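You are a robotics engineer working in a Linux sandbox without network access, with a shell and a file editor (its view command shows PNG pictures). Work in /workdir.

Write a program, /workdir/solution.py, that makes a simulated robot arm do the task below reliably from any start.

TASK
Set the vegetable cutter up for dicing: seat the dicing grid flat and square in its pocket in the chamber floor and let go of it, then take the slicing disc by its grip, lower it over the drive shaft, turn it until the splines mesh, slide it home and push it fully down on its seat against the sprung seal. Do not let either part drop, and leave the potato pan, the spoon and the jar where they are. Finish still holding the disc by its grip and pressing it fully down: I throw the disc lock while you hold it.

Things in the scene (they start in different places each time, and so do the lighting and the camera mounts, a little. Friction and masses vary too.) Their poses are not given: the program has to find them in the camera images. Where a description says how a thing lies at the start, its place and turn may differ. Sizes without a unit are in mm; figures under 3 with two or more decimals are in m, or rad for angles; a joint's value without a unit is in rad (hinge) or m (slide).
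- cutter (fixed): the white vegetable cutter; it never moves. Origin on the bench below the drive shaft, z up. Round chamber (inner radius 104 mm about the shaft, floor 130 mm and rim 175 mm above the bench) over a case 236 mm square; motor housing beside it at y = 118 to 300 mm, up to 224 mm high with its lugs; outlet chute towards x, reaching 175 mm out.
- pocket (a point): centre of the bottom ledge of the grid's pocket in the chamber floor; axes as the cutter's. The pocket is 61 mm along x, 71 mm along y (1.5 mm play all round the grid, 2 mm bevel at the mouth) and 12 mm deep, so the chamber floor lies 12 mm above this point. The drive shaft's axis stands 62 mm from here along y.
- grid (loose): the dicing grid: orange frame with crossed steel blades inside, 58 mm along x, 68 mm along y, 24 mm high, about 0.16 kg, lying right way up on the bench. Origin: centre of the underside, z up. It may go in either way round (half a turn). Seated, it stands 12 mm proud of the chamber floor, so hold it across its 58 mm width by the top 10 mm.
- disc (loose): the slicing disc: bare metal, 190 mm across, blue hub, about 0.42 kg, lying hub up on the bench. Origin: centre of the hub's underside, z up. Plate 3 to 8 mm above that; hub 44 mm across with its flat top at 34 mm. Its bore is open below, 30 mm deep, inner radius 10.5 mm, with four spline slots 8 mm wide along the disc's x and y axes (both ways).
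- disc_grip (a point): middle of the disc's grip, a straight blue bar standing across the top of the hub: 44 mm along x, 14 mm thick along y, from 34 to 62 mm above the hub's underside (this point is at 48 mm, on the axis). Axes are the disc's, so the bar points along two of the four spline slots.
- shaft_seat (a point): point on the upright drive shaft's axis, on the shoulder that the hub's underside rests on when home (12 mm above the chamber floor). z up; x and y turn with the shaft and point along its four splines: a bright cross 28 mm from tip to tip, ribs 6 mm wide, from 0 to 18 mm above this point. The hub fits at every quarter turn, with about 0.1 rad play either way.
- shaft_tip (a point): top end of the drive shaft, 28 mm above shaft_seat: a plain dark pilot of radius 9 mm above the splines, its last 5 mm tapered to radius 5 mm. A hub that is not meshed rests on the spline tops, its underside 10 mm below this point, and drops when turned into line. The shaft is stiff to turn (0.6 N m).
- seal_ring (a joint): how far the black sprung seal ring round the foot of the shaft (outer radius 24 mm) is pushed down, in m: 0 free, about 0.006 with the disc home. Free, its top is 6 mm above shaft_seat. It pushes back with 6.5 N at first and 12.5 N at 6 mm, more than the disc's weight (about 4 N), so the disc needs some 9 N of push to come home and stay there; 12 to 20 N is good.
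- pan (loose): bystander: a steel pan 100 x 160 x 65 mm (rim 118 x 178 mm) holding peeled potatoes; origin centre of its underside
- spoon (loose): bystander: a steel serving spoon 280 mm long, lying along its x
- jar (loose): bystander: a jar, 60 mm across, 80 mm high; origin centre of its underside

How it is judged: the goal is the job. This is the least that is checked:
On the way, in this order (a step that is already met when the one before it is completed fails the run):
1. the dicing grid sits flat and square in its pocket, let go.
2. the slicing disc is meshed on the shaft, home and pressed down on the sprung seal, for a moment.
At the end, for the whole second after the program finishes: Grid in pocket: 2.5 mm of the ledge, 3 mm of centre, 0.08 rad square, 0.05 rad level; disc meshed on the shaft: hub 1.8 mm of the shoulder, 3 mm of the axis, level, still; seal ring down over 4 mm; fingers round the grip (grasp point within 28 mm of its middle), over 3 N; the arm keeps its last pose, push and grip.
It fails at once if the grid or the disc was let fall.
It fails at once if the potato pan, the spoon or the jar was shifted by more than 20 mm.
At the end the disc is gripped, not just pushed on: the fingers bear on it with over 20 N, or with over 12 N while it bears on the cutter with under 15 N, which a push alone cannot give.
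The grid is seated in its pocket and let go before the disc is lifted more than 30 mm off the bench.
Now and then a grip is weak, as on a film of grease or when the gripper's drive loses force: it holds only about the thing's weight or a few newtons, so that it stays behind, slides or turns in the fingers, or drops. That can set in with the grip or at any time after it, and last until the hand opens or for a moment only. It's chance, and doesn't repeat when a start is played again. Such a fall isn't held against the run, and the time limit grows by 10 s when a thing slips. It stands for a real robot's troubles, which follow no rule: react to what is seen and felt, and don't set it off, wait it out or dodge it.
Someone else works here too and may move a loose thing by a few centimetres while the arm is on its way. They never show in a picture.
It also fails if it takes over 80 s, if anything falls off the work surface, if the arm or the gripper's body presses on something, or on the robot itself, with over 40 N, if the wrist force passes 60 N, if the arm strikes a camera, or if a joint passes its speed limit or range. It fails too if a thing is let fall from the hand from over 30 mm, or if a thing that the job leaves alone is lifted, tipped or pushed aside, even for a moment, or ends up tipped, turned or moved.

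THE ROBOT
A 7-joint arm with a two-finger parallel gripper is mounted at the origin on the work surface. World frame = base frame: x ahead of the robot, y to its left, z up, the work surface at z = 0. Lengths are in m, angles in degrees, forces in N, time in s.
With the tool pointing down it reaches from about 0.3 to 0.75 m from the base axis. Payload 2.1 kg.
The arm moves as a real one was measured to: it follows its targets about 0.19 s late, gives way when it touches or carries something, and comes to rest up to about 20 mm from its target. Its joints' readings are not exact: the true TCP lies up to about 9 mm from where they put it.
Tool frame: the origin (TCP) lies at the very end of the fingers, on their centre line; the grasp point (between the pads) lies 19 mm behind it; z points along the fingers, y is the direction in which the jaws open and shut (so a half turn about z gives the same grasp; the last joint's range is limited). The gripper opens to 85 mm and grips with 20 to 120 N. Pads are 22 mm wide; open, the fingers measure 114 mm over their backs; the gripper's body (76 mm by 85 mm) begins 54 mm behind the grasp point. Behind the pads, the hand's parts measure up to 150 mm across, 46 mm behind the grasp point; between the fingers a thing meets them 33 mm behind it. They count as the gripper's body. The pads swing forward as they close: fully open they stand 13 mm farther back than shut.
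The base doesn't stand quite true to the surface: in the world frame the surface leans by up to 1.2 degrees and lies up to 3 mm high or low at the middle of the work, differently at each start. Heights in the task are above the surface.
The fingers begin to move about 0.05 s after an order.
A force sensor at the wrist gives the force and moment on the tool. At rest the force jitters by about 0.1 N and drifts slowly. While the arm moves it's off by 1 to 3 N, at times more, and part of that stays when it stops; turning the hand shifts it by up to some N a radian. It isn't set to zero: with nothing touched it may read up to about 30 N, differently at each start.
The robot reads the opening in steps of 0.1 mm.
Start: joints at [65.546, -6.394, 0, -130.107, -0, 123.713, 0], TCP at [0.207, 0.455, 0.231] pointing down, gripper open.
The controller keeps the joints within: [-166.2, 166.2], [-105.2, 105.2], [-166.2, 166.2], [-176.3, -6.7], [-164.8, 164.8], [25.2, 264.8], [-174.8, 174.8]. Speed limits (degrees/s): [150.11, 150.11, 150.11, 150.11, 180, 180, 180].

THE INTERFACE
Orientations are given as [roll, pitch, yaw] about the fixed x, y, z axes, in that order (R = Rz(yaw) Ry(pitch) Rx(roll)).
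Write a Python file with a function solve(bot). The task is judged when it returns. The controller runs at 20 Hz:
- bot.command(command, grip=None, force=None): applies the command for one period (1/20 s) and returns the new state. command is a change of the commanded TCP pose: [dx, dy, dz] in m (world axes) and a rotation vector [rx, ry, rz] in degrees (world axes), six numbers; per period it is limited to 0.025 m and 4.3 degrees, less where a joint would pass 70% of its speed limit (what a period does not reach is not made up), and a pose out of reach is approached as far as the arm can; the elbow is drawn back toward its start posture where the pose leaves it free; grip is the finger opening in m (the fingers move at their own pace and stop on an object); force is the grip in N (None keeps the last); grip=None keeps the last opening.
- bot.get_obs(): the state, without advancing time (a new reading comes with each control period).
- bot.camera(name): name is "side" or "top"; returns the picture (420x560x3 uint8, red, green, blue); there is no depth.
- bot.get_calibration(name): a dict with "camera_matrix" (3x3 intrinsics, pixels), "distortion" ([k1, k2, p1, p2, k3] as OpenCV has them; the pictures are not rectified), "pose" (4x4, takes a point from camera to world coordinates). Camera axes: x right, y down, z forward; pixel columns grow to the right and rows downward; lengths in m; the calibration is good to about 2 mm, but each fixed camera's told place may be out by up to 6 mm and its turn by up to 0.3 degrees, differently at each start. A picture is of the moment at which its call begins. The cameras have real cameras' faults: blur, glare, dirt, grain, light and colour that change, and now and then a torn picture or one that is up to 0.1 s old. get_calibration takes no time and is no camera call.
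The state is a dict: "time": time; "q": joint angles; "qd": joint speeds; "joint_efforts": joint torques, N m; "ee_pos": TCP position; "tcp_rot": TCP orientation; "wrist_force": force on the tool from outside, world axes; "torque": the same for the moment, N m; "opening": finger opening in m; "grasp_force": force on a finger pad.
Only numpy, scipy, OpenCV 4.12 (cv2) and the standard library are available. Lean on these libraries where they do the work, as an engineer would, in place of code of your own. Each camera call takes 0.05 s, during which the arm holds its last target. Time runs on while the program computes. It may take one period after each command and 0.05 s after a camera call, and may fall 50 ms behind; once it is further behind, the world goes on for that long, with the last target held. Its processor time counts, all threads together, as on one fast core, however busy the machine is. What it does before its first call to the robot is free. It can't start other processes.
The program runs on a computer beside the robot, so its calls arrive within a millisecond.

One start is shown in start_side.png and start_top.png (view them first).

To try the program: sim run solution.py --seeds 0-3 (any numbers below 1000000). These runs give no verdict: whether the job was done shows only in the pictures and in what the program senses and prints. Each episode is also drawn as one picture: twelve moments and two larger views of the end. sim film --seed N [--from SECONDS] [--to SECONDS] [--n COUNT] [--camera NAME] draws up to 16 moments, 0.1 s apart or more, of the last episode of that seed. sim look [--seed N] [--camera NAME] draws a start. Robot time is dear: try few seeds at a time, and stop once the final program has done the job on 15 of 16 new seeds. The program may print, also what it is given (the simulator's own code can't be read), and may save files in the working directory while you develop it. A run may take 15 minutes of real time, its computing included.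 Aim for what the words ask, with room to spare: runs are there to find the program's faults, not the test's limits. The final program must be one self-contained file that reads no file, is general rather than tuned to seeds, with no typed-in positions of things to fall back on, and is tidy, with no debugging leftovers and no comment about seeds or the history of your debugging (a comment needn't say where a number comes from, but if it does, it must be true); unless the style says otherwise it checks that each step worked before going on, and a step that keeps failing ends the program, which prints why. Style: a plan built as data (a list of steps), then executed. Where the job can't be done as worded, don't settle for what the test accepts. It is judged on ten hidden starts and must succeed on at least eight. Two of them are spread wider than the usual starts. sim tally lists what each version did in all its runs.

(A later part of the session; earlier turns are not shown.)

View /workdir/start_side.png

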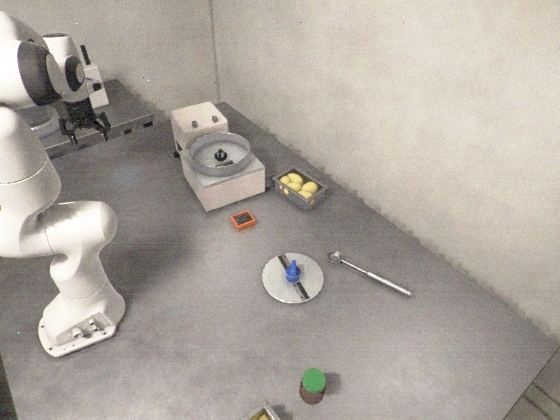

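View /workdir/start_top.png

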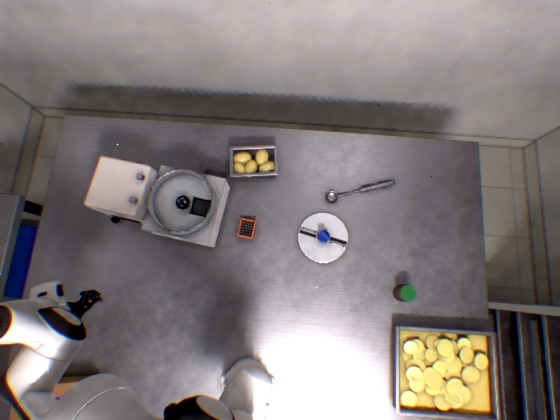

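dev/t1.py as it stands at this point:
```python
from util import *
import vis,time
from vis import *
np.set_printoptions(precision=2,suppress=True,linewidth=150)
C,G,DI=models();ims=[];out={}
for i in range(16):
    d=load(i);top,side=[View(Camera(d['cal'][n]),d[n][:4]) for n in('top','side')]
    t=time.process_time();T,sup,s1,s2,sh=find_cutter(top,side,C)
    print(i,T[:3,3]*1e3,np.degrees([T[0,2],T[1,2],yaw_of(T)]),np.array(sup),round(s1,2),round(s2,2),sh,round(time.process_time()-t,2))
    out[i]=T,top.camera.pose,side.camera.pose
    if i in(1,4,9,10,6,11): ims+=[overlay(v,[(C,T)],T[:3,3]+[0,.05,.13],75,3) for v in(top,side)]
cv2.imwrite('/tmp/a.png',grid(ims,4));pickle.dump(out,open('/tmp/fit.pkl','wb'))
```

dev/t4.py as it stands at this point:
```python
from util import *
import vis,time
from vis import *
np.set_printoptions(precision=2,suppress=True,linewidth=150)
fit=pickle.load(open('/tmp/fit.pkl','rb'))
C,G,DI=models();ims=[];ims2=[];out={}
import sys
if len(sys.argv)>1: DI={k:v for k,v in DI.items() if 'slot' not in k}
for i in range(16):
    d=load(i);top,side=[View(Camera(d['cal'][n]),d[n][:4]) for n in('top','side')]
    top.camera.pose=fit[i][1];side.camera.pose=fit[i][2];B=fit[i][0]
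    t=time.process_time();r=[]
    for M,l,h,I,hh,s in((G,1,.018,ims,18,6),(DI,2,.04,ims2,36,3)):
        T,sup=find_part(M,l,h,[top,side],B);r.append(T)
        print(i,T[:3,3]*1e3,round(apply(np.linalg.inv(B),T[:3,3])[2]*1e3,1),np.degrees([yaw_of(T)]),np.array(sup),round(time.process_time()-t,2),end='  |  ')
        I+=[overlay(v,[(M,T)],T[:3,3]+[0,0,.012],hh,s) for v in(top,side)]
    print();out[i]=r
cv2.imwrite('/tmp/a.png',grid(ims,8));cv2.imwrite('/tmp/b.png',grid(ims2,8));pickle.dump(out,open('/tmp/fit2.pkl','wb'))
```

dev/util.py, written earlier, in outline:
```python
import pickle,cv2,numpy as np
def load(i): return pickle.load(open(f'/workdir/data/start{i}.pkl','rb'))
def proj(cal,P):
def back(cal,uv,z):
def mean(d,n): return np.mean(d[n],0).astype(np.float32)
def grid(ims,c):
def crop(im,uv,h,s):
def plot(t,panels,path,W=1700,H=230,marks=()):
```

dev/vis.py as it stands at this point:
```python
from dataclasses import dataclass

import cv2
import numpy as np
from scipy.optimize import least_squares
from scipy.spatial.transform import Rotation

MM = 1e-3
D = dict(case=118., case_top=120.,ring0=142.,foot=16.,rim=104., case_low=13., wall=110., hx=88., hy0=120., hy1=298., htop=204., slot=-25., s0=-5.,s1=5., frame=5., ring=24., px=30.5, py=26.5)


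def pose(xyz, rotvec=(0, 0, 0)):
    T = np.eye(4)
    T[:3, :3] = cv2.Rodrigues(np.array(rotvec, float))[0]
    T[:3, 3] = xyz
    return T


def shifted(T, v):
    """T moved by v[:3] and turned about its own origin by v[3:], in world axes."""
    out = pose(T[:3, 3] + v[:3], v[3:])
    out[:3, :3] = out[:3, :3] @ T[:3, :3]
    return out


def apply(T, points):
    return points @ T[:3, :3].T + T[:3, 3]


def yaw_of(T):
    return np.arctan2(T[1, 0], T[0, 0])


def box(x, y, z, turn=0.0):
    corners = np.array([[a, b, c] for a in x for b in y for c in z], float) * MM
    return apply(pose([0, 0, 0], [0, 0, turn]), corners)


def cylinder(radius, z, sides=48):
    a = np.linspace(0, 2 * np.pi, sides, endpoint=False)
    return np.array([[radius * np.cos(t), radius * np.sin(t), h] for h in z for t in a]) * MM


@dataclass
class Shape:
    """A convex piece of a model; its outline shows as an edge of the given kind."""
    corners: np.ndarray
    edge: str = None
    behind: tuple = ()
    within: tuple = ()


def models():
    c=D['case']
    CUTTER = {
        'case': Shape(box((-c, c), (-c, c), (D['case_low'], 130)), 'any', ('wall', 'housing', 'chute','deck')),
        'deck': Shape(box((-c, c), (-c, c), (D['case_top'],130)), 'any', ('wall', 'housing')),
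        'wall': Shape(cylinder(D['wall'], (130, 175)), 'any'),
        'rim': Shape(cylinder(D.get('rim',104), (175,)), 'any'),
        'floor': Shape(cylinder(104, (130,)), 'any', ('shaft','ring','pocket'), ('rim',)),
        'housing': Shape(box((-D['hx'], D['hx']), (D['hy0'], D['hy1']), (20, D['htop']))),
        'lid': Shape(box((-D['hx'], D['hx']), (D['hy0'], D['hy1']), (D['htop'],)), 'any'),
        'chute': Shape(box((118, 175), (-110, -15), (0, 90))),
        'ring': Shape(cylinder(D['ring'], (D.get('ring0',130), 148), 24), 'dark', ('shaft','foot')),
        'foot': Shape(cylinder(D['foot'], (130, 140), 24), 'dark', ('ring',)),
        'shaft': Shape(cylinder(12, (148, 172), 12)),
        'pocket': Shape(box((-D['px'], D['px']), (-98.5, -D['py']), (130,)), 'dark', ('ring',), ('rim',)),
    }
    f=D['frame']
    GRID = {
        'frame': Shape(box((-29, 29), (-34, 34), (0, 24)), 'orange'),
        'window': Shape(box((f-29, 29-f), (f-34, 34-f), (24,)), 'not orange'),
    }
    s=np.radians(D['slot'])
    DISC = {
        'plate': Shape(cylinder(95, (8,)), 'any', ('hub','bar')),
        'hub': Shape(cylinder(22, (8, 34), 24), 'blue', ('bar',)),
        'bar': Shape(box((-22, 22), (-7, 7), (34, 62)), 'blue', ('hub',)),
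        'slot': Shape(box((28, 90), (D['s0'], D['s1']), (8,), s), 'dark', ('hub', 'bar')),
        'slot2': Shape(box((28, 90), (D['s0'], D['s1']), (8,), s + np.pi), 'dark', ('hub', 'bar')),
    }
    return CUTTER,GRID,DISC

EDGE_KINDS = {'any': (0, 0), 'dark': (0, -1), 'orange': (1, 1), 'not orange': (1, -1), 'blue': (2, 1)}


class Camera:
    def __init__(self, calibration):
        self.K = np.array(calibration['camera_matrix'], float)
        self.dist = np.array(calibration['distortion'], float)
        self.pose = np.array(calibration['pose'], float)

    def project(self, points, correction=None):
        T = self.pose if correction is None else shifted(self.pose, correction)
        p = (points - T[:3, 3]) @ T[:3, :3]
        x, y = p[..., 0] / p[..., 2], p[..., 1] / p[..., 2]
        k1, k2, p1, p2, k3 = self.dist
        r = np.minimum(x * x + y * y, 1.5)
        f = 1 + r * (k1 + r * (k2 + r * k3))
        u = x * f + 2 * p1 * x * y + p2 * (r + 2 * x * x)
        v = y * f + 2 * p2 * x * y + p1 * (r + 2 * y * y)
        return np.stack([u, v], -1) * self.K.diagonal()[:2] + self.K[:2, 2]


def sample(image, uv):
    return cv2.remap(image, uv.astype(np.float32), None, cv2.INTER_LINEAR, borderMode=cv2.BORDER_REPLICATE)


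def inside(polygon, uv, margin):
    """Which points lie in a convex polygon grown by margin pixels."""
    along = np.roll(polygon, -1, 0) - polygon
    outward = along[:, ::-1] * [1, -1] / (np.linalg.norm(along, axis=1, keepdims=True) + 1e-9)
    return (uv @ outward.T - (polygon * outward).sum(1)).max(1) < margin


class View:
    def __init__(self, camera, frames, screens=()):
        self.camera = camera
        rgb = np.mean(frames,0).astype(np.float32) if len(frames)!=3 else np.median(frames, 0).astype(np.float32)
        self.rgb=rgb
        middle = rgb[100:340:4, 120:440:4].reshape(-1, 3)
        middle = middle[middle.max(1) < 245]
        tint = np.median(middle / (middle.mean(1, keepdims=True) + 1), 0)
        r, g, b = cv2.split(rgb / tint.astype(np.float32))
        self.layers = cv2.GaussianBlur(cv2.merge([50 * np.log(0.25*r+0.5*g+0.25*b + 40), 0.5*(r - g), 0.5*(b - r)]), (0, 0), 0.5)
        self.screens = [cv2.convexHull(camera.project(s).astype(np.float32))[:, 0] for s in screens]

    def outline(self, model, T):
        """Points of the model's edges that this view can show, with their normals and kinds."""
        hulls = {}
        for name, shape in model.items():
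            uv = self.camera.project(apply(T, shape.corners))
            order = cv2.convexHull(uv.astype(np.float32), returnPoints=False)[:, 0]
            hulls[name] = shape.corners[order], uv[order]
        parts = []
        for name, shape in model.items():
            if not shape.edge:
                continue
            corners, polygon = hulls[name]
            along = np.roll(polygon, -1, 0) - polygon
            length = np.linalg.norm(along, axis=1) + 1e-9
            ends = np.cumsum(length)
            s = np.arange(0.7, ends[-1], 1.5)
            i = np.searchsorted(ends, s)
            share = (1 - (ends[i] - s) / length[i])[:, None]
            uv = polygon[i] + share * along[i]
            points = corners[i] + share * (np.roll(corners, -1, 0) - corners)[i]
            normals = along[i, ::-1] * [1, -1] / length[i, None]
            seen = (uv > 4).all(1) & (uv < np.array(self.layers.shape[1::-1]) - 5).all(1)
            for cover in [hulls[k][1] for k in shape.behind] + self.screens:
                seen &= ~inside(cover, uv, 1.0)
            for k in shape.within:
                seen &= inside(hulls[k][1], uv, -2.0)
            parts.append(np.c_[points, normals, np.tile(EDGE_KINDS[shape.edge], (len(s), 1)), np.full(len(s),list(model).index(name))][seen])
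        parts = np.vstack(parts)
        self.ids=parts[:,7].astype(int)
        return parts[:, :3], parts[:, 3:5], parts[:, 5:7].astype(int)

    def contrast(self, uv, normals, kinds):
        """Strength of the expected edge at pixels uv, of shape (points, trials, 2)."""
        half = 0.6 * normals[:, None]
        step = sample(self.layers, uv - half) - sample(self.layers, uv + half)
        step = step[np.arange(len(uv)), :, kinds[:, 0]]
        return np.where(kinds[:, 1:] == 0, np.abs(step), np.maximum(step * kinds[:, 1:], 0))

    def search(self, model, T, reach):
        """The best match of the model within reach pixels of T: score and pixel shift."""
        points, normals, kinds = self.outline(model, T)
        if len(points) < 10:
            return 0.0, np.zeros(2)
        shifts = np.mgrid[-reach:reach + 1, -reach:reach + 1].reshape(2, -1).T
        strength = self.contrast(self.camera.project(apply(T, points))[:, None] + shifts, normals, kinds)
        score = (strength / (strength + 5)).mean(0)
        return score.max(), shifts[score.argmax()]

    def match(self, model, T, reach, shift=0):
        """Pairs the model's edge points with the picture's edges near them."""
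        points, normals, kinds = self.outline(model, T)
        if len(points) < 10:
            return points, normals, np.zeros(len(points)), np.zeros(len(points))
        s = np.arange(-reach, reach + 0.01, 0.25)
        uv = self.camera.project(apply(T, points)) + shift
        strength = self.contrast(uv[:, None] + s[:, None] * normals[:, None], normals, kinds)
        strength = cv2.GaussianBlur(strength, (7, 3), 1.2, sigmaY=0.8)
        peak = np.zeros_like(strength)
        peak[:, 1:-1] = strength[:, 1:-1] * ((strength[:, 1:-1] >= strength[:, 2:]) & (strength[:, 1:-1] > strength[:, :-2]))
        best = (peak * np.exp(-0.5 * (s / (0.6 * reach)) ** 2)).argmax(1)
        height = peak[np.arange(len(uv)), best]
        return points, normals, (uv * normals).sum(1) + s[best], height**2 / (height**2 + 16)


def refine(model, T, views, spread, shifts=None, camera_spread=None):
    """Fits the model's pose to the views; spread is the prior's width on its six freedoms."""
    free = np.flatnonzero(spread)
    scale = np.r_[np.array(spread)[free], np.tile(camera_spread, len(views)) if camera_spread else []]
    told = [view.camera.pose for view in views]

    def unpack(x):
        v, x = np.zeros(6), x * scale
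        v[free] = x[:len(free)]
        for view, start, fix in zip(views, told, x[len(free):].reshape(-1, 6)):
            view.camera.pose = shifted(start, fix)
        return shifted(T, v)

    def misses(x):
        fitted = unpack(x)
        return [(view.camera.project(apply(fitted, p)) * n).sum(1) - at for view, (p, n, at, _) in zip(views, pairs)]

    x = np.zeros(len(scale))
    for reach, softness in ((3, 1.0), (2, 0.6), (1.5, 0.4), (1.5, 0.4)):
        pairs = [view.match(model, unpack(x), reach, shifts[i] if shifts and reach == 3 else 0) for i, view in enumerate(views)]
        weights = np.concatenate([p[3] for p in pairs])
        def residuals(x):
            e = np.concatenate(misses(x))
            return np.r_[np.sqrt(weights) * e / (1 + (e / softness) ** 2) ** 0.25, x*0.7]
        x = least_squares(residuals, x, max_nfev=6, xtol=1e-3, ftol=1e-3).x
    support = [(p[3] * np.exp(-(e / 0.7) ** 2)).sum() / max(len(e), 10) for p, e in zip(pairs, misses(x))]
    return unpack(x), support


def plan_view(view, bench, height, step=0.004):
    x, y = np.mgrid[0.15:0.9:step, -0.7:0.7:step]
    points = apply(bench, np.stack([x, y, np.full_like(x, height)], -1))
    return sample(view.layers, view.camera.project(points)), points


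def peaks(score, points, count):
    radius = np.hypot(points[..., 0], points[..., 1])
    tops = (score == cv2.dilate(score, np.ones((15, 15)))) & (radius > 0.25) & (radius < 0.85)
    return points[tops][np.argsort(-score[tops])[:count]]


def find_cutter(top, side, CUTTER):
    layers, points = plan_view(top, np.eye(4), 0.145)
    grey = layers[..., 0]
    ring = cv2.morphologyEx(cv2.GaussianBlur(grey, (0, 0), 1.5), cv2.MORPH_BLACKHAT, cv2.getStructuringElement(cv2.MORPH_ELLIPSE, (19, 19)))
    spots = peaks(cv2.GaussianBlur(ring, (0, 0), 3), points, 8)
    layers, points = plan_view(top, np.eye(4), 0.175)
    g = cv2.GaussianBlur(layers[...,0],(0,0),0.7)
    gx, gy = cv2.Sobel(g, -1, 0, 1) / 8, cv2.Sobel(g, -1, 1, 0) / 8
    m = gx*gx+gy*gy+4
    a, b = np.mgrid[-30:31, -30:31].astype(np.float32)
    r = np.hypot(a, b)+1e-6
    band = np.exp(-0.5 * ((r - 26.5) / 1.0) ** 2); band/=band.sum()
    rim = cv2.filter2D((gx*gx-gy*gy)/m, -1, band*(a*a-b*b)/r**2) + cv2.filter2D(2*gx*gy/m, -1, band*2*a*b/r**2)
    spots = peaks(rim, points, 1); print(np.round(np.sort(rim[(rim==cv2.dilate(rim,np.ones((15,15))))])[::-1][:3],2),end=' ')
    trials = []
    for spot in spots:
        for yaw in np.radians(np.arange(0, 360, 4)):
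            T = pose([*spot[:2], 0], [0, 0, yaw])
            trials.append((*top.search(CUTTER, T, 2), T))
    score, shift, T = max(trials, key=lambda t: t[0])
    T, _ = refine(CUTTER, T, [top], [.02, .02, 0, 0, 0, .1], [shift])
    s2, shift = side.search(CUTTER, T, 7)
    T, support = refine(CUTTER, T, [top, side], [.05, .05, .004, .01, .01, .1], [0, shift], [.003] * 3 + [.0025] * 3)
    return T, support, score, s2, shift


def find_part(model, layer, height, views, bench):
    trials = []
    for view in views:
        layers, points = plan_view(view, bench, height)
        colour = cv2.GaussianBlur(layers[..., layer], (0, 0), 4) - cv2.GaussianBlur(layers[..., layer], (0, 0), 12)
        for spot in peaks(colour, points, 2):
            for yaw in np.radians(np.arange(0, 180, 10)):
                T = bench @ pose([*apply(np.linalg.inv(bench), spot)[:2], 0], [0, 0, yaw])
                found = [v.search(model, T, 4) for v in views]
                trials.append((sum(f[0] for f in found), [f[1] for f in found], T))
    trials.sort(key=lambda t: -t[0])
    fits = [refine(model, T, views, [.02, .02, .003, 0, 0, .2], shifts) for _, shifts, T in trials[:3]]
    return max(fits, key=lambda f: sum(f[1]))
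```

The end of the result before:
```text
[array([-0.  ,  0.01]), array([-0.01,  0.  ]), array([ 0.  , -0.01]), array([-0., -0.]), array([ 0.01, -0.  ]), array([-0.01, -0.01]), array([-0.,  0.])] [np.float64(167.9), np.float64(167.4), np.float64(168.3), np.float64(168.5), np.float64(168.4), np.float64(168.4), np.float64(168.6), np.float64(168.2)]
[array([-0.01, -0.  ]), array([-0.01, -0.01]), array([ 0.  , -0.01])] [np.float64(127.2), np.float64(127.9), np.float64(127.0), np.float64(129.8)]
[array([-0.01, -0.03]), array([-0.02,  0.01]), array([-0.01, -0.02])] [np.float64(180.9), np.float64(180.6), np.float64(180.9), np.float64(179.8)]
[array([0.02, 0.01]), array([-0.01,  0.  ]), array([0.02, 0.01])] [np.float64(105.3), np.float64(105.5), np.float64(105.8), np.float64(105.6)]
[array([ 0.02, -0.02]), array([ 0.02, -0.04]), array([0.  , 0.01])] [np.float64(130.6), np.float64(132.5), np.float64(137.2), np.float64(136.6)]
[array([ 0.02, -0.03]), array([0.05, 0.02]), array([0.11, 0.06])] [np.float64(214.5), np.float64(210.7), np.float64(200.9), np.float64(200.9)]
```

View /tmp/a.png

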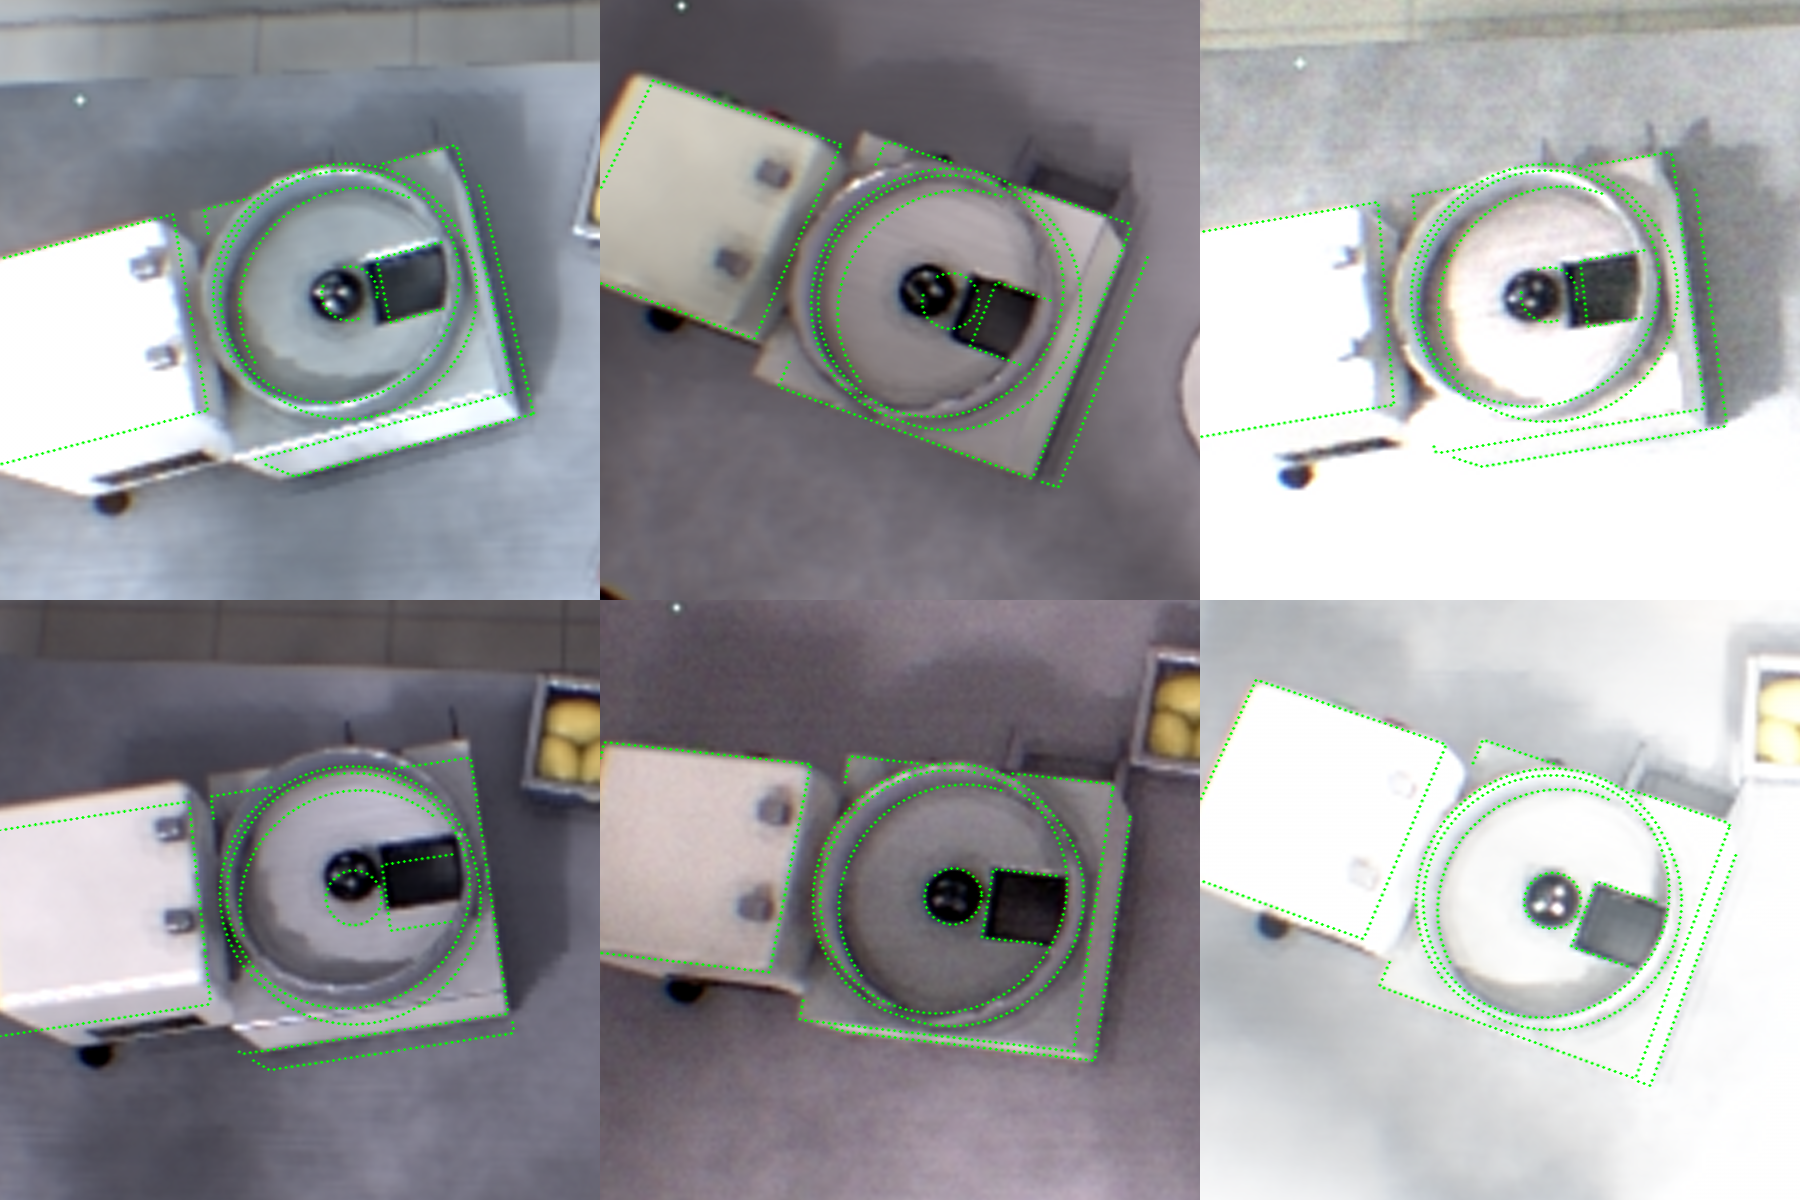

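```bash
cd /workdir/dev; python3 - <<'E'
s=open('vis.py').read()
a=s.index("def find_cutter");b=s.index("def find_part")
s=s[:a]+'''def find_cutter(top, side, CUTTER):
    layers, points = plan_view(top, np.eye(4), 0.147)
    grey = cv2.GaussianBlur(layers[..., 0], (0, 0), 0.7)
    gx, gy = cv2.Sobel(grey, -1, 0, 1) / 8, cv2.Sobel(grey, -1, 1, 0) / 8
    power = gx * gx + gy * gy + 4
    a, b = np.mgrid[-30:31, -30:31].astype(np.float32)
    r = np.hypot(a, b) + 1e-6
    ring, wall = [band / band.sum() for band in (np.exp(-(r - 6) ** 2), np.exp(-((r - 26.5) / 2) ** 2))]
    dark_ring = sum(cv2.filter2D(g / np.sqrt(power), -1, ring * d / r) for g, d in ((gx, a), (gy, b)))
    round_wall = (cv2.filter2D((gx * gx - gy * gy) / power, -1, wall * (a * a - b * b) / r**2)
                  + cv2.filter2D(2 * gx * gy / power, -1, wall * 2 * a * b / r**2))
    sc=dark_ring + round_wall
    spot = peaks(sc, points, 1)[0]
    print(np.round(np.sort(sc[(sc==cv2.dilate(sc,np.ones((15,15))))])[::-1][:2],2),end=' ')
    marks = {'pocket': Shape(CUTTER['pocket'].corners,'dark'), 'lid': CUTTER['lid']}
    trials = [pose([*spot[:2], 0], [0, 0, yaw]) for yaw in np.radians(np.arange(0, 360, 3))]
    T = max(trials, key=lambda T: top.search(marks, T, 1)[0])
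    score, shift = top.search(CUTTER, T, 2)
    T, _ = refine(CUTTER, T, [top], [.02, .02, 0, 0, 0, .1], [shift])
    s2, shift = side.search(CUTTER, T, 7)
    T, support = refine(CUTTER, T, [top, side], [.05, .05, .004, .01, .01, .1], [0, shift], [.003] * 3 + [.0025] * 3)
    return T, support, score, s2, shift


def bench_of(cutter):
    n=cutter[:3,2]
    return pose([0,0,n@cutter[:3,3]/n[2]],np.cross([0,0,1],n))


'''+s[b:]
s=s.replace("(self.layers, uv - half) - sample(self.layers, uv + half)","(self.layers, uv - half) - sample(self.layers, uv + half)")
s=s.replace("'lid': Shape(box((-D['hx'], D['hx']), (D['hy0'], D['hy1']), (D['htop'],)), 'any')","'lid': Shape(box((-D['hx'], D['hx']), (D['hy0'], D['hy1']), (D['htop'],)), 'bright')").replace("'dark': (0, -1),","'dark': (0, -1), 'bright': (0, 1),")
open('vis.py','w').write(s)
E
sed -i 's/B=fit\[i\]\[0\]/B=bench_of(fit[i][0])/' t4.py
export OMP_NUM_THREADS=1 OPENBLAS_NUM_THREADS=1; python3 t1.py;  python3 t4.py noslot
```

View /tmp/a.png

View /tmp/b.png

```text
[1.35 0.85] 0 [601.45 171.45  -0.58] [ -0.02  -0.53 -16.65] [0.46 0.46] 0.52 0.5 [-2  1] 0.96
[1.44 0.86] 1 [662.02 263.69  -4.88] [ 0.36  0.17 12.79] [0.5  0.47] 0.51 0.51 [3 2] 0.97
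[1.53 0.87] 2 [461.69 184.07   0.79] [ 0.21 -0.35  4.32] [0.43 0.45] 0.53 0.48 [-1 -1] 0.85
[1.26 0.89] 3 [520.51 294.98  -7.05] [-0.43  0.03  0.97] [0.4 0.5] 0.4 0.5 [0 1] 1.07
[1.37 0.87] 4 [536.5  280.6   -4.92] [  0.77   0.26 -14.7 ] [0.45 0.45] 0.54 0.47 [-1  0] 1.0
[1.4  0.91] 5 [533.11 282.97   0.28] [ 0.23 -1.   -8.06] [0.44 0.43] 0.46 0.45 [-1 -2] 1.01
[1.41 0.84] 6 [564.62 231.41  -2.86] [ 0.83 -0.05 -5.01] [0.49 0.41] 0.53 0.45 [ 1 -2] 0.93
[1.54 0.91] 7 [556.84 327.71   1.16] [ 0.26 -0.73 -9.74] [0.5  0.43] 0.55 0.46 [-2 -2] 1.0
[1.42 0.9 ] 8 [471.07 209.67  -6.42] [0.52 0.23 7.73] [0.49 0.42] 0.49 0.45 [0 2] 1.0
[1.48 0.86] 9 [634.65 287.09  -6.02] [0.22 0.52 7.38] [0.38 0.44] 0.4 0.46 [-3  2] 1.0
[1.31 0.9 ] 10 [683.67 113.54  -0.55] [ 0.24 -0.23 10.15] [0.56 0.45] 0.56 0.48 [-2 -2] 0.94
[1.23 0.79] 11 [520.23 146.68  -3.67] [ -0.09   0.51 -16.07] [0.28 0.4 ] 0.32 0.41 [ 2 -1] 1.02
[1.53 0.94] 12 [614.68 159.3   -7.46] [ -0.4    0.4  -11.32] [0.53 0.5 ] 0.55 0.46 [-2  1] 0.97
[1.46 0.83] 13 [607.63 212.13  -3.39] [ 0.85 -0.01 -8.65] [0.52 0.44] 0.53 0.46 [-2  1] 0.98
[1.61 0.88] 14 [596.97 226.81  -8.44] [-0.18  0.53 10.18] [0.53 0.51] 0.55 0.48 [1 2] 0.97
[1.63 0.84] 15 [514.67 204.01  -5.97] [  0.38  -1.05 -15.82] [0.56 0.49] 0.56 0.49 [0 1] 1.01
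0 [ 508.12 -420.36    0.84] 6.9 [100.53] [0.32 0.53] 0.68  |  0 [ 569.08 -127.69   -4.66] -1.3 [16.24] [0.72 0.75] 1.62  |  
1 [435.09   7.55   0.5 ] 3.2 [61.71] [0.43 0.4 ] 0.7  |  1 [ 360.75 -248.32   -0.62] 0.8 [154.83] [0.72 0.54] 1.69  |  
2 [533.9  -68.61  -1.38] -0.3 [58.03] [0.39 0.43] 0.77  |  2 [ 583.16 -261.74   -4.77] -2.4 [131.72] [0.7  0.63] 1.82  |  
3 [ 480.15 -480.81   -4.56] 2.3 [8.78] [0.24 0.43] 0.61  |  3 [ 554.32 -113.27  -10.22] -3.7 [90.98] [0.68 0.19] 1.63  |  
4 [ 523.37 -382.67    0.98] 2.7 [146.48] [0.41 0.5 ] 0.75  |  4 [498.13 -27.64  -4.43] -1.4 [127.17] [0.73 0.64] 1.78  |  
5 [ 507.22 -427.68   -8.72] 3.2 [166.55] [0.54 0.32] 0.73  |  5 [ 396.07 -163.91   -7.47] -0.5 [149.03] [0.74 0.52] 1.76  |  
6 [490.72 -93.3   -2.35] -0.3 [96.67] [0.3 0.4] 0.74  |  6 [ 417.87 -290.58   -1.33] -0.1 [39.54] [0.54 0.56] 1.82  |  
7 [ 591.69 -192.84   -4.57] 1.1 [-3.82] [0.44 0.25] 0.61  |  7 [ 383.09 -428.87  -10.85] -3.1 [11.67] [0.66 0.35] 1.68  |  
8 [ 401.33 -351.57   -0.12] 3.5 [134.62] [0.4  0.46] 0.84  |  8 [ 474.77 -119.55   -6.99] -1.8 [37.88] [0.73 0.63] 1.89  |  
9 [559.83  12.07  -4.36] -1.1 [37.12] [0.41 0.58] 0.75  |  9 [ 391.91 -441.52    3.04] 1.6 [151.17] [0.41 0.5 ] 1.97  |  
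10 [ 556.51 -183.11    2.69] 3.9 [89.25] [0.29 0.45] 0.82  |  10 [ 399.04 -296.14   -3.15] -2.1 [98.04] [0.69 0.55] 1.65  |  
11 [ 457.06 -464.43    0.16] -1.5 [145.09] [0.3  0.44] 0.69  |  11 [ 448.54 -186.22   -3.83] -3.0 [85.58] [0.1  0.43] 1.67  |  
12 [ 555.45 -144.98   -1.84] 3.9 [11.63] [0.4  0.59] 0.71  |  12 [ 442.72 -361.48   -4.68] 0.3 [110.8] [0.4  0.68] 1.86  |  
13 [ 507.91 -309.14    4.92] 6.9 [111.25] [0.36 0.43] 0.71  |  13 [489.8   -9.74  -3.88] -2.2 [119.44] [0.63 0.53] 1.72  |  
14 [524.01 -65.2   -6.  ] -0.0 [11.29] [0.41 0.53] 0.73  |  14 [ 507.28 -334.03   -4.62] -1.1 [160.53] [0.41 0.56] 1.67  |  
15 [ 616.91 -210.61  -10.61] 3.6 [-178.33] [0.43 0.58] 0.66  |  15 [ 405.44 -129.99  -11.64] -0.3 [98.56] [0.52 0.58] 1.68  |
```

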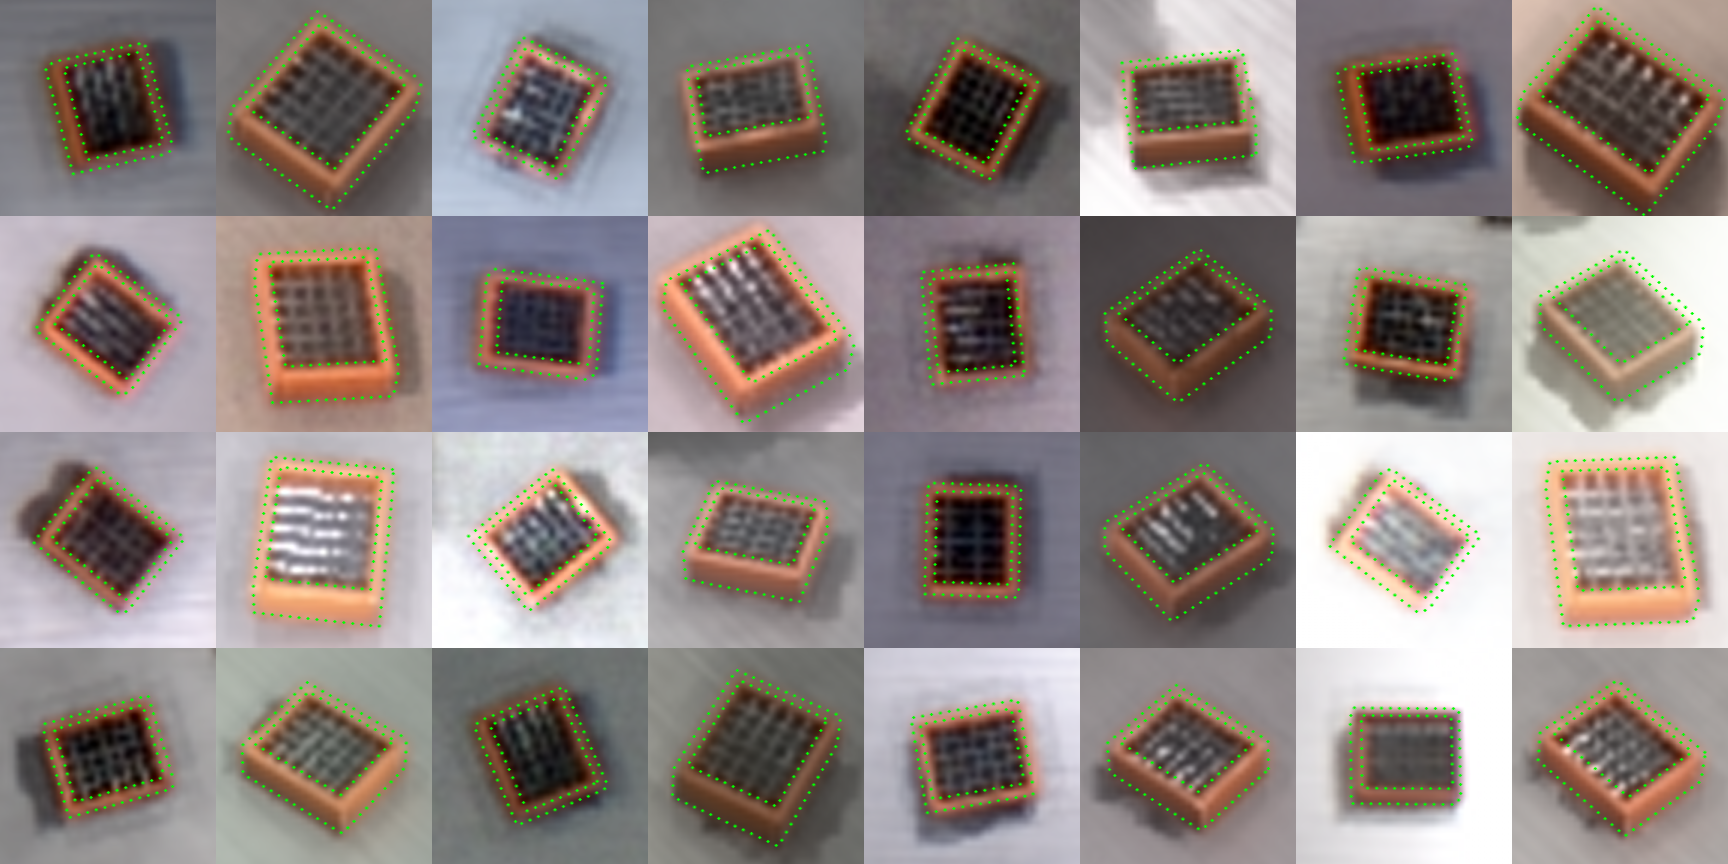

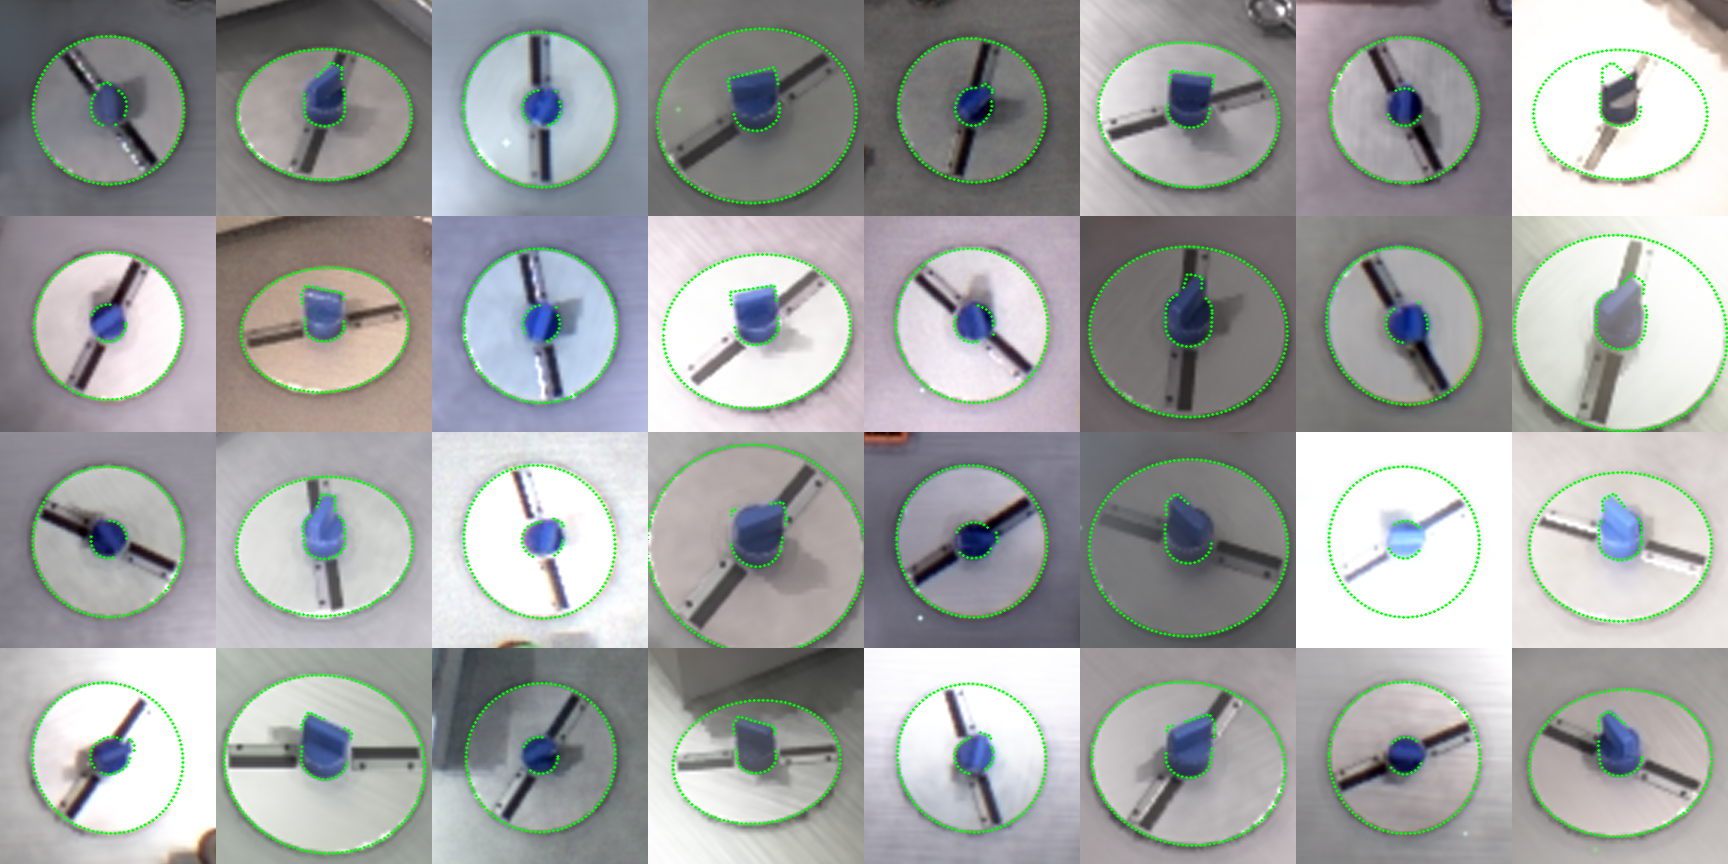

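```bash
cd /workdir/dev; cat > t6.py <<'E'
from util import *
from vis import *
fit=pickle.load(open('/tmp/fit.pkl','rb'));f2=pickle.load(open('/tmp/fit2.pkl','rb'))
u,v=np.meshgrid(np.arange(-110,110,1/3),np.arange(110,-110,-1/3));acc=[0,0];A=[]
for i in range(16):
    d=load(i);T=f2[i][1];cs=[]
    for k,cam in enumerate(('top','side')):
        c=Camera(d['cal'][cam]);c.pose=fit[i][1+k];cs.append((c,mean(d,cam)[...,1]))
    a=np.radians(np.arange(0,360,.5))[:,None];r=np.arange(45,85,2.)[None]
    p=sample(cs[0][1],cs[0][0].project(apply(T,np.stack([r*np.cos(a),r*np.sin(a),0*r*a+8],-1)*1e-3))).mean(1)
    p=cv2.GaussianBlur((p[:360]+p[360:])[:,None],(1,0),0,sigmaY=5).ravel();ang=p.argmin()/2;A.append(ang)
    for k,(c,im) in enumerate(cs):
        m=sample(im,c.project(apply(T@pose([0,0,0],[0,0,np.radians(ang)]),np.stack([u,v,0*u+8],-1)*1e-3)));acc[k]=acc[k]+(m-m.mean())/m.std()
print(A,np.median(A))
ims=[cv2.cvtColor(cv2.normalize(a,None,0,255,cv2.NORM_MINMAX).astype(np.uint8),8) for a in acc]
for im in ims:
    for x in range(0,660,30): cv2.line(im,(x,0),(x,660),(0,0,255) if x==330 else (120,160,120));cv2.line(im,(0,x),(660,x),(0,0,255) if x==330 else (120,160,120))
cv2.imwrite('/tmp/a.png',np.hstack(ims))
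E
python3 t6.py
```

View /tmp/a.png

```text
[np.float64(22.5), np.float64(26.5), np.float64(30.5), np.float64(119.5), np.float64(34.5), np.float64(39.5), np.float64(12.0), np.float64(24.5), np.float64(25.0), np.float64(44.0), np.float64(28.5), np.float64(42.0), np.float64(31.0), np.float64(31.0), np.float64(39.5), np.float64(19.5)] 30.75
```

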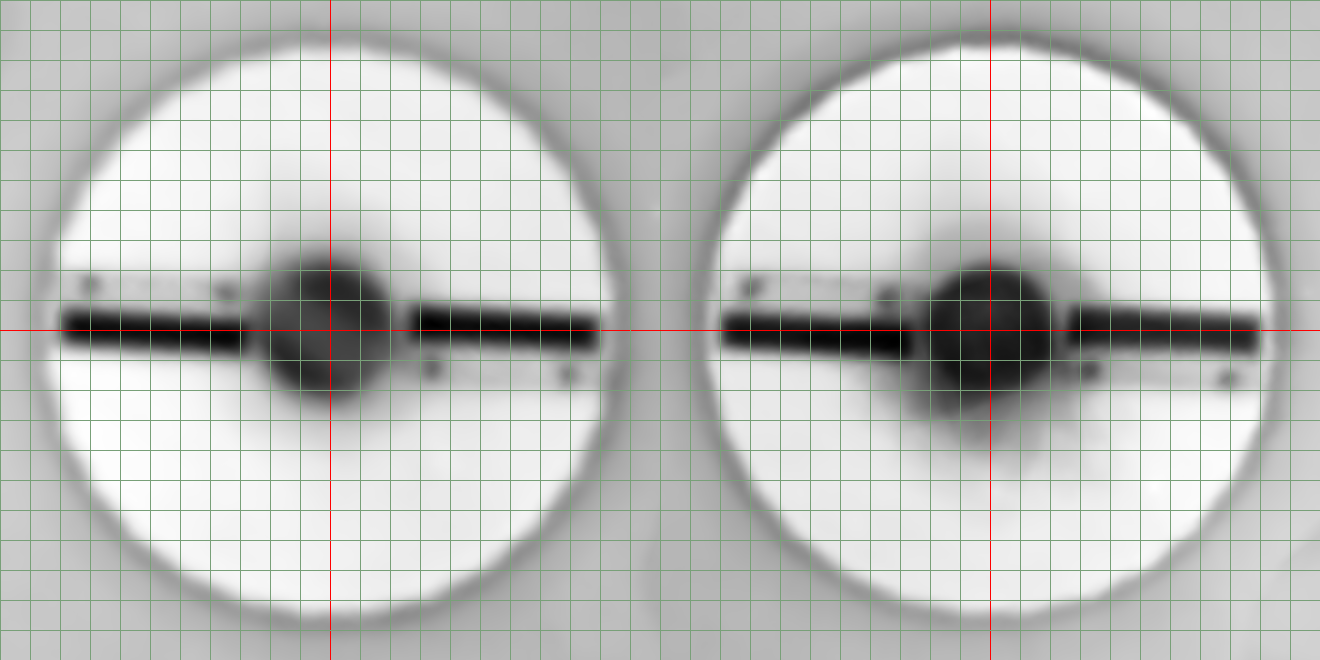

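```bash
cd /workdir/dev; sed -i 's/slot=-25., s0=-5.,s1=5., frame=5./slot=26., s0=-1.5,s1=10.5, frame=6./' vis.py; python3 t4.py | cut -d'|' -f2; cat > t7.py <<'E'
from util import *
from vis import *
fit=pickle.load(open('/tmp/fit.pkl','rb'));f2=pickle.load(open('/tmp/fit2.pkl','rb'));DI=models()[2];ims=[];S=[]
M={k:DI[k] for k in('hub','bar')};M['top']=Shape(box((-22,22),(-7,7),(62,)),'any')
for i in range(16):
    d=load(i);T=f2[i][1];v=View(Camera(d['cal']['side']),d['side'][:4]);v.camera.pose=fit[i][2]
    ims.append(overlay(v,[(M,T)],T[:3,3]+[0,0,.03],18,8))
    A=np.arange(-20,21,2);s=[v.search(M,T@pose([0,0,0],[0,0,np.radians(a)]),1)[0] for a in A];S.append(s);print(A[np.argmax(s)],end=' ')
print(np.round(np.mean(S,0),3))
cv2.imwrite('/tmp/a.png',grid(ims,6))
E
python3 t7.py
```

View /tmp/a.png

```text
  0 [ 569.02 -127.8    -4.22] -0.9 [8.82] [0.73 0.76] 2.11  
  1 [ 360.76 -248.21    0.91] 2.4 [151.42] [0.7  0.57] 2.15  
  2 [ 583.15 -261.66   -3.78] -1.4 [132.6] [0.73 0.65] 1.96  
  3 [ 553.85 -113.25   -8.51] -1.9 [0.21] [0.71 0.25] 1.57  
  4 [498.33 -27.5   -3.75] -0.8 [132.12] [0.77 0.67] 1.5  
  5 [ 395.89 -163.89   -6.48] 0.5 [158.84] [0.76 0.59] 1.98  
  6 [ 417.78 -290.64   -0.81] 0.4 [21.83] [0.49 0.56] 1.86  
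  7 [ 382.44 -428.82   -8.96] -1.3 [6.71] [0.61 0.41] 1.7  
  8 [ 474.88 -119.57   -6.84] -1.7 [33.47] [0.76 0.68] 1.92  
  9 [ 392.44 -441.47    4.4 ] 2.9 [165.65] [0.54 0.53] 1.89  
  10 [ 399.22 -296.08   -2.2 ] -1.2 [97.32] [0.66 0.56] 1.69  
  11 [ 448.95 -186.83   -1.82] -1.0 [97.81] [0.27 0.5 ] 2.17  
  12 [ 443.2  -361.24   -4.37] 0.6 [112.8] [0.48 0.71] 2.16  
  13 [489.87  -9.93  -3.03] -1.3 [120.7] [0.69 0.58] 2.09  
  14 [ 507.45 -334.34   -3.28] 0.2 [170.57] [0.5  0.58] 2.21  
  15 [ 405.78 -129.8   -10.92] 0.4 [88.22] [0.54 0.61] 1.75  
8 -2 -4 -8 -10 -2 -6 -8 -6 -4 2 -12 -2 0 -2 0 [0.488 0.495 0.502 0.509 0.516 0.523 0.528 0.531 0.532 0.533 0.53  0.527
 0.523 0.518 0.513 0.505 0.499 0.492 0.484 0.478 0.471]
```

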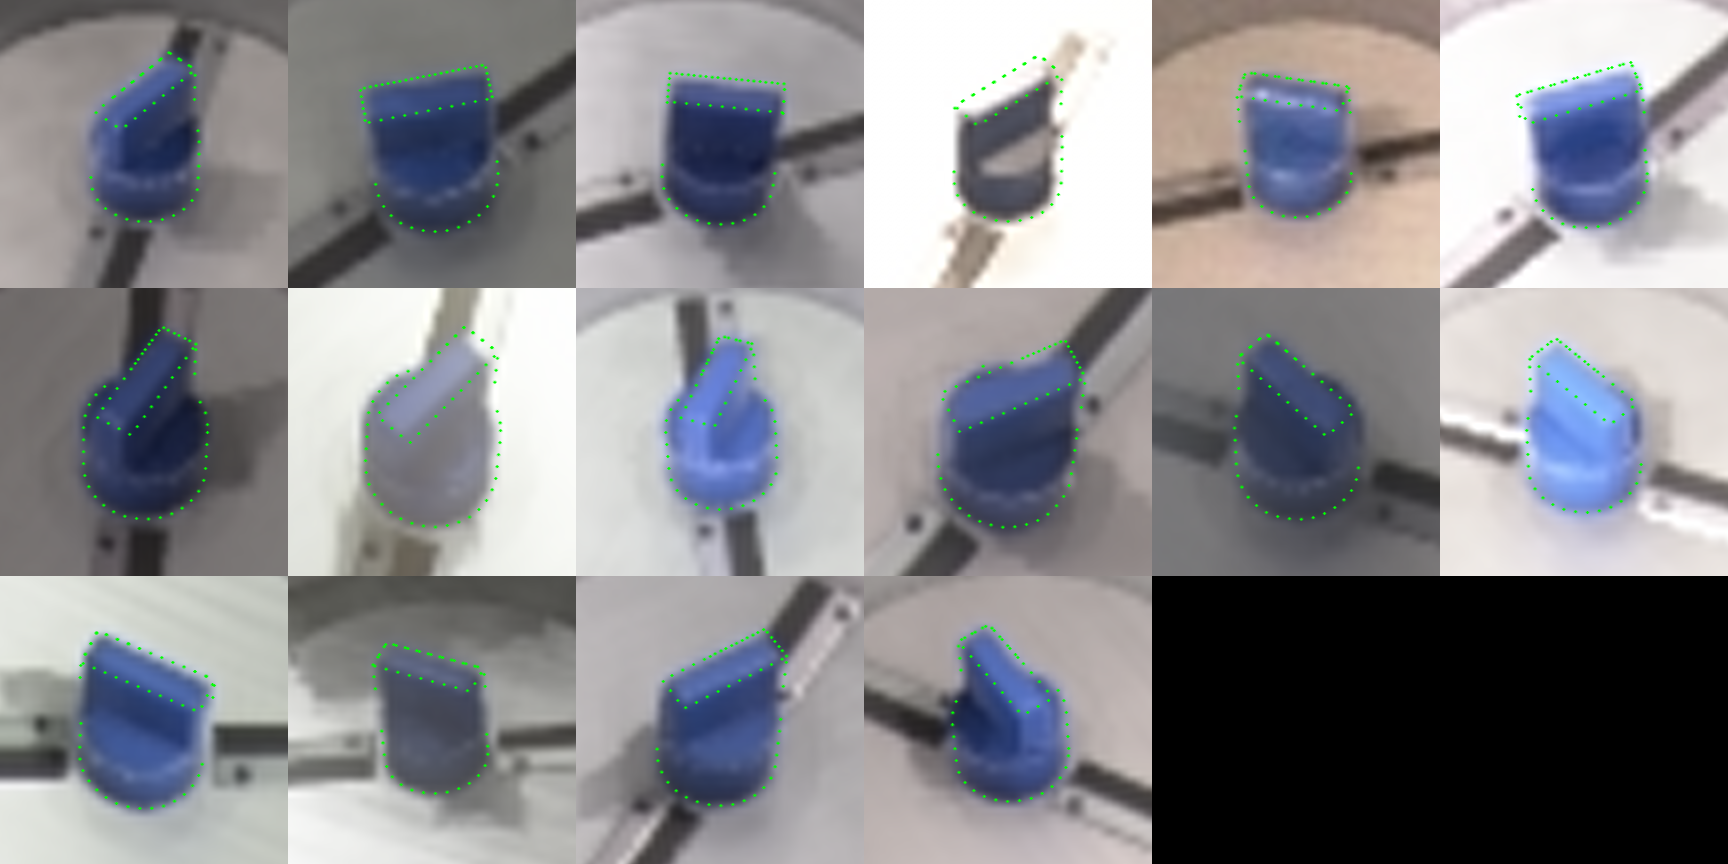

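```bash
cd /workdir/dev; python3 - <<'E'
from util import *
from scipy.signal import lfilter
L,imgs=pickle.load(open('../data/exp1.pkl','rb'))
A=lambda k:np.array([l[k] for l in L]);u=A('cmd');y=A('ee_pos');m=np.isin(A('tag'),['big'])
res=[]
for d in range(4):
  for a in np.arange(.2,1.01,.05):
    e=lfilter([0]*d+[a],[1,a-1],u-u[0],axis=0)+u[0];res.append((np.std((e-y)[m],0).mean()*1e3,d,a))
print(sorted(res)[:5])
t=A('time');i=np.where(A('tag')=='down')[0];print(np.c_[t[i],A('opening')[i]*1e3,A('grasp_force')[i]][:30:2].round(2))
print(np.c_[t,y*1e3,A('wrist_force')][i[70:90]].round(2))
E
```

```text
[(np.float64(3.4221050308335035), 3, np.float64(0.49999999999999994)), (np.float64(3.472918694305867), 3, np.float64(0.5499999999999999)), (np.float64(3.5010235318742104), 3, np.float64(0.44999999999999996)), (np.float64(3.59026496894398), 3, np.float64(0.5999999999999999)), (np.float64(3.591999579818215), 2, np.float64(0.35))]
[[31.25 58.    0.  ]
 [31.35 44.78  0.  ]
 [31.45 29.81  0.  ]
 [31.55 14.73  0.  ]
 [31.65  0.7   0.  ]
 [31.75  0.    0.  ]
 [31.85  0.    0.  ]
 [31.95  0.    0.  ]
 [32.05  0.    0.  ]
 [32.15  0.    0.  ]
 [32.25  0.    0.  ]
 [32.35  0.    0.  ]
 [32.45  0.    0.  ]
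 [32.55  0.    0.  ]
 [32.65  0.    0.  ]]
[[ 3.4750e+01  4.4484e+02 -1.4886e+02  9.4600e+00  3.9400e+00  6.2100e+00
  -1.0450e+01]
 [ 3.4800e+01  4.4478e+02 -1.4882e+02  8.4800e+00  3.7600e+00  6.3000e+00
  -1.0740e+01]
 [ 3.4850e+01  4.4465e+02 -1.4882e+02  7.4800e+00  3.8500e+00  6.4500e+00
  -1.0650e+01]
 [ 3.4900e+01  4.4452e+02 -1.4878e+02  6.4800e+00  3.5100e+00  6.3100e+00
  -1.0690e+01]
 [ 3.4950e+01  4.4441e+02 -1.4878e+02  5.5100e+00  3.9200e+00  6.0600e+00
  -1.0720e+01]
 [ 3.5000e+01  4.4430e+02 -1.4873e+02  4.5000e+00  3.7700e+00  6.1300e+00
  -1.0980e+01]
 [ 3.5050e+01  4.4416e+02 -1.4872e+02  3.5100e+00  3.8600e+00  6.1500e+00
  -1.0860e+01]
 [ 3.5100e+01  4.4427e+02 -1.4877e+02  2.9700e+00 -1.7700e+00  8.1000e+00
  -1.0900e+00]
 [ 3.5150e+01  4.4451e+02 -1.4885e+02  2.9700e+00  2.4500e+00  6.3800e+00
  -6.4200e+00]
 [ 3.5200e+01  4.4453e+02 -1.4886e+02  2.9400e+00  7.9000e-01  7.1400e+00
  -2.1000e+00]
 [ 3.5250e+01  4.4453e+02 -1.4885e+02  2.9500e+00  1.0600e+00  6.9500e+00
  -4.7800e+00]
 [ 3.5300e+01  4.4452e+02 -1.4886e+02  2.9400e+00  8.7000e-01  7.0400e+00
  -3.0700e+00]
 [ 3.5350e+01  4.4451e+02 -1.4885e+02  2.9300e+00  1.0400e+00  6.9800e+00
  -3.4700e+00]
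 [ 3.5400e+01  4.4451e+02 -1.4886e+02  2.9300e+00  9.8000e-01  6.9500e+00
  -3.5800e+00]
 [ 3.5450e+01  4.4451e+02 -1.4884e+02  2.9100e+00  7.5000e-01  7.0400e+00
  -2.7400e+00]
 [ 3.5500e+01  4.4451e+02 -1.4886e+02  2.9100e+00  5.0000e-01  7.0400e+00
  -1.9100e+00]
 [ 3.5550e+01  4.4451e+02 -1.4885e+02  2.9100e+00  1.1000e-01  7.1800e+00
  -1.1600e+00]
 [ 3.5600e+01  4.4452e+02 -1.4886e+02  2.9100e+00 -2.5000e-01  7.2300e+00
  -3.1000e-01]
 [ 3.5650e+01  4.4450e+02 -1.4885e+02  2.8700e+00 -5.6000e-01  7.2800e+00
   4.3000e-01]
 [ 3.5700e+01  4.4449e+02 -1.4885e+02  2.8600e+00 -9.3000e-01  7.3600e+00
   1.2600e+00]]
```

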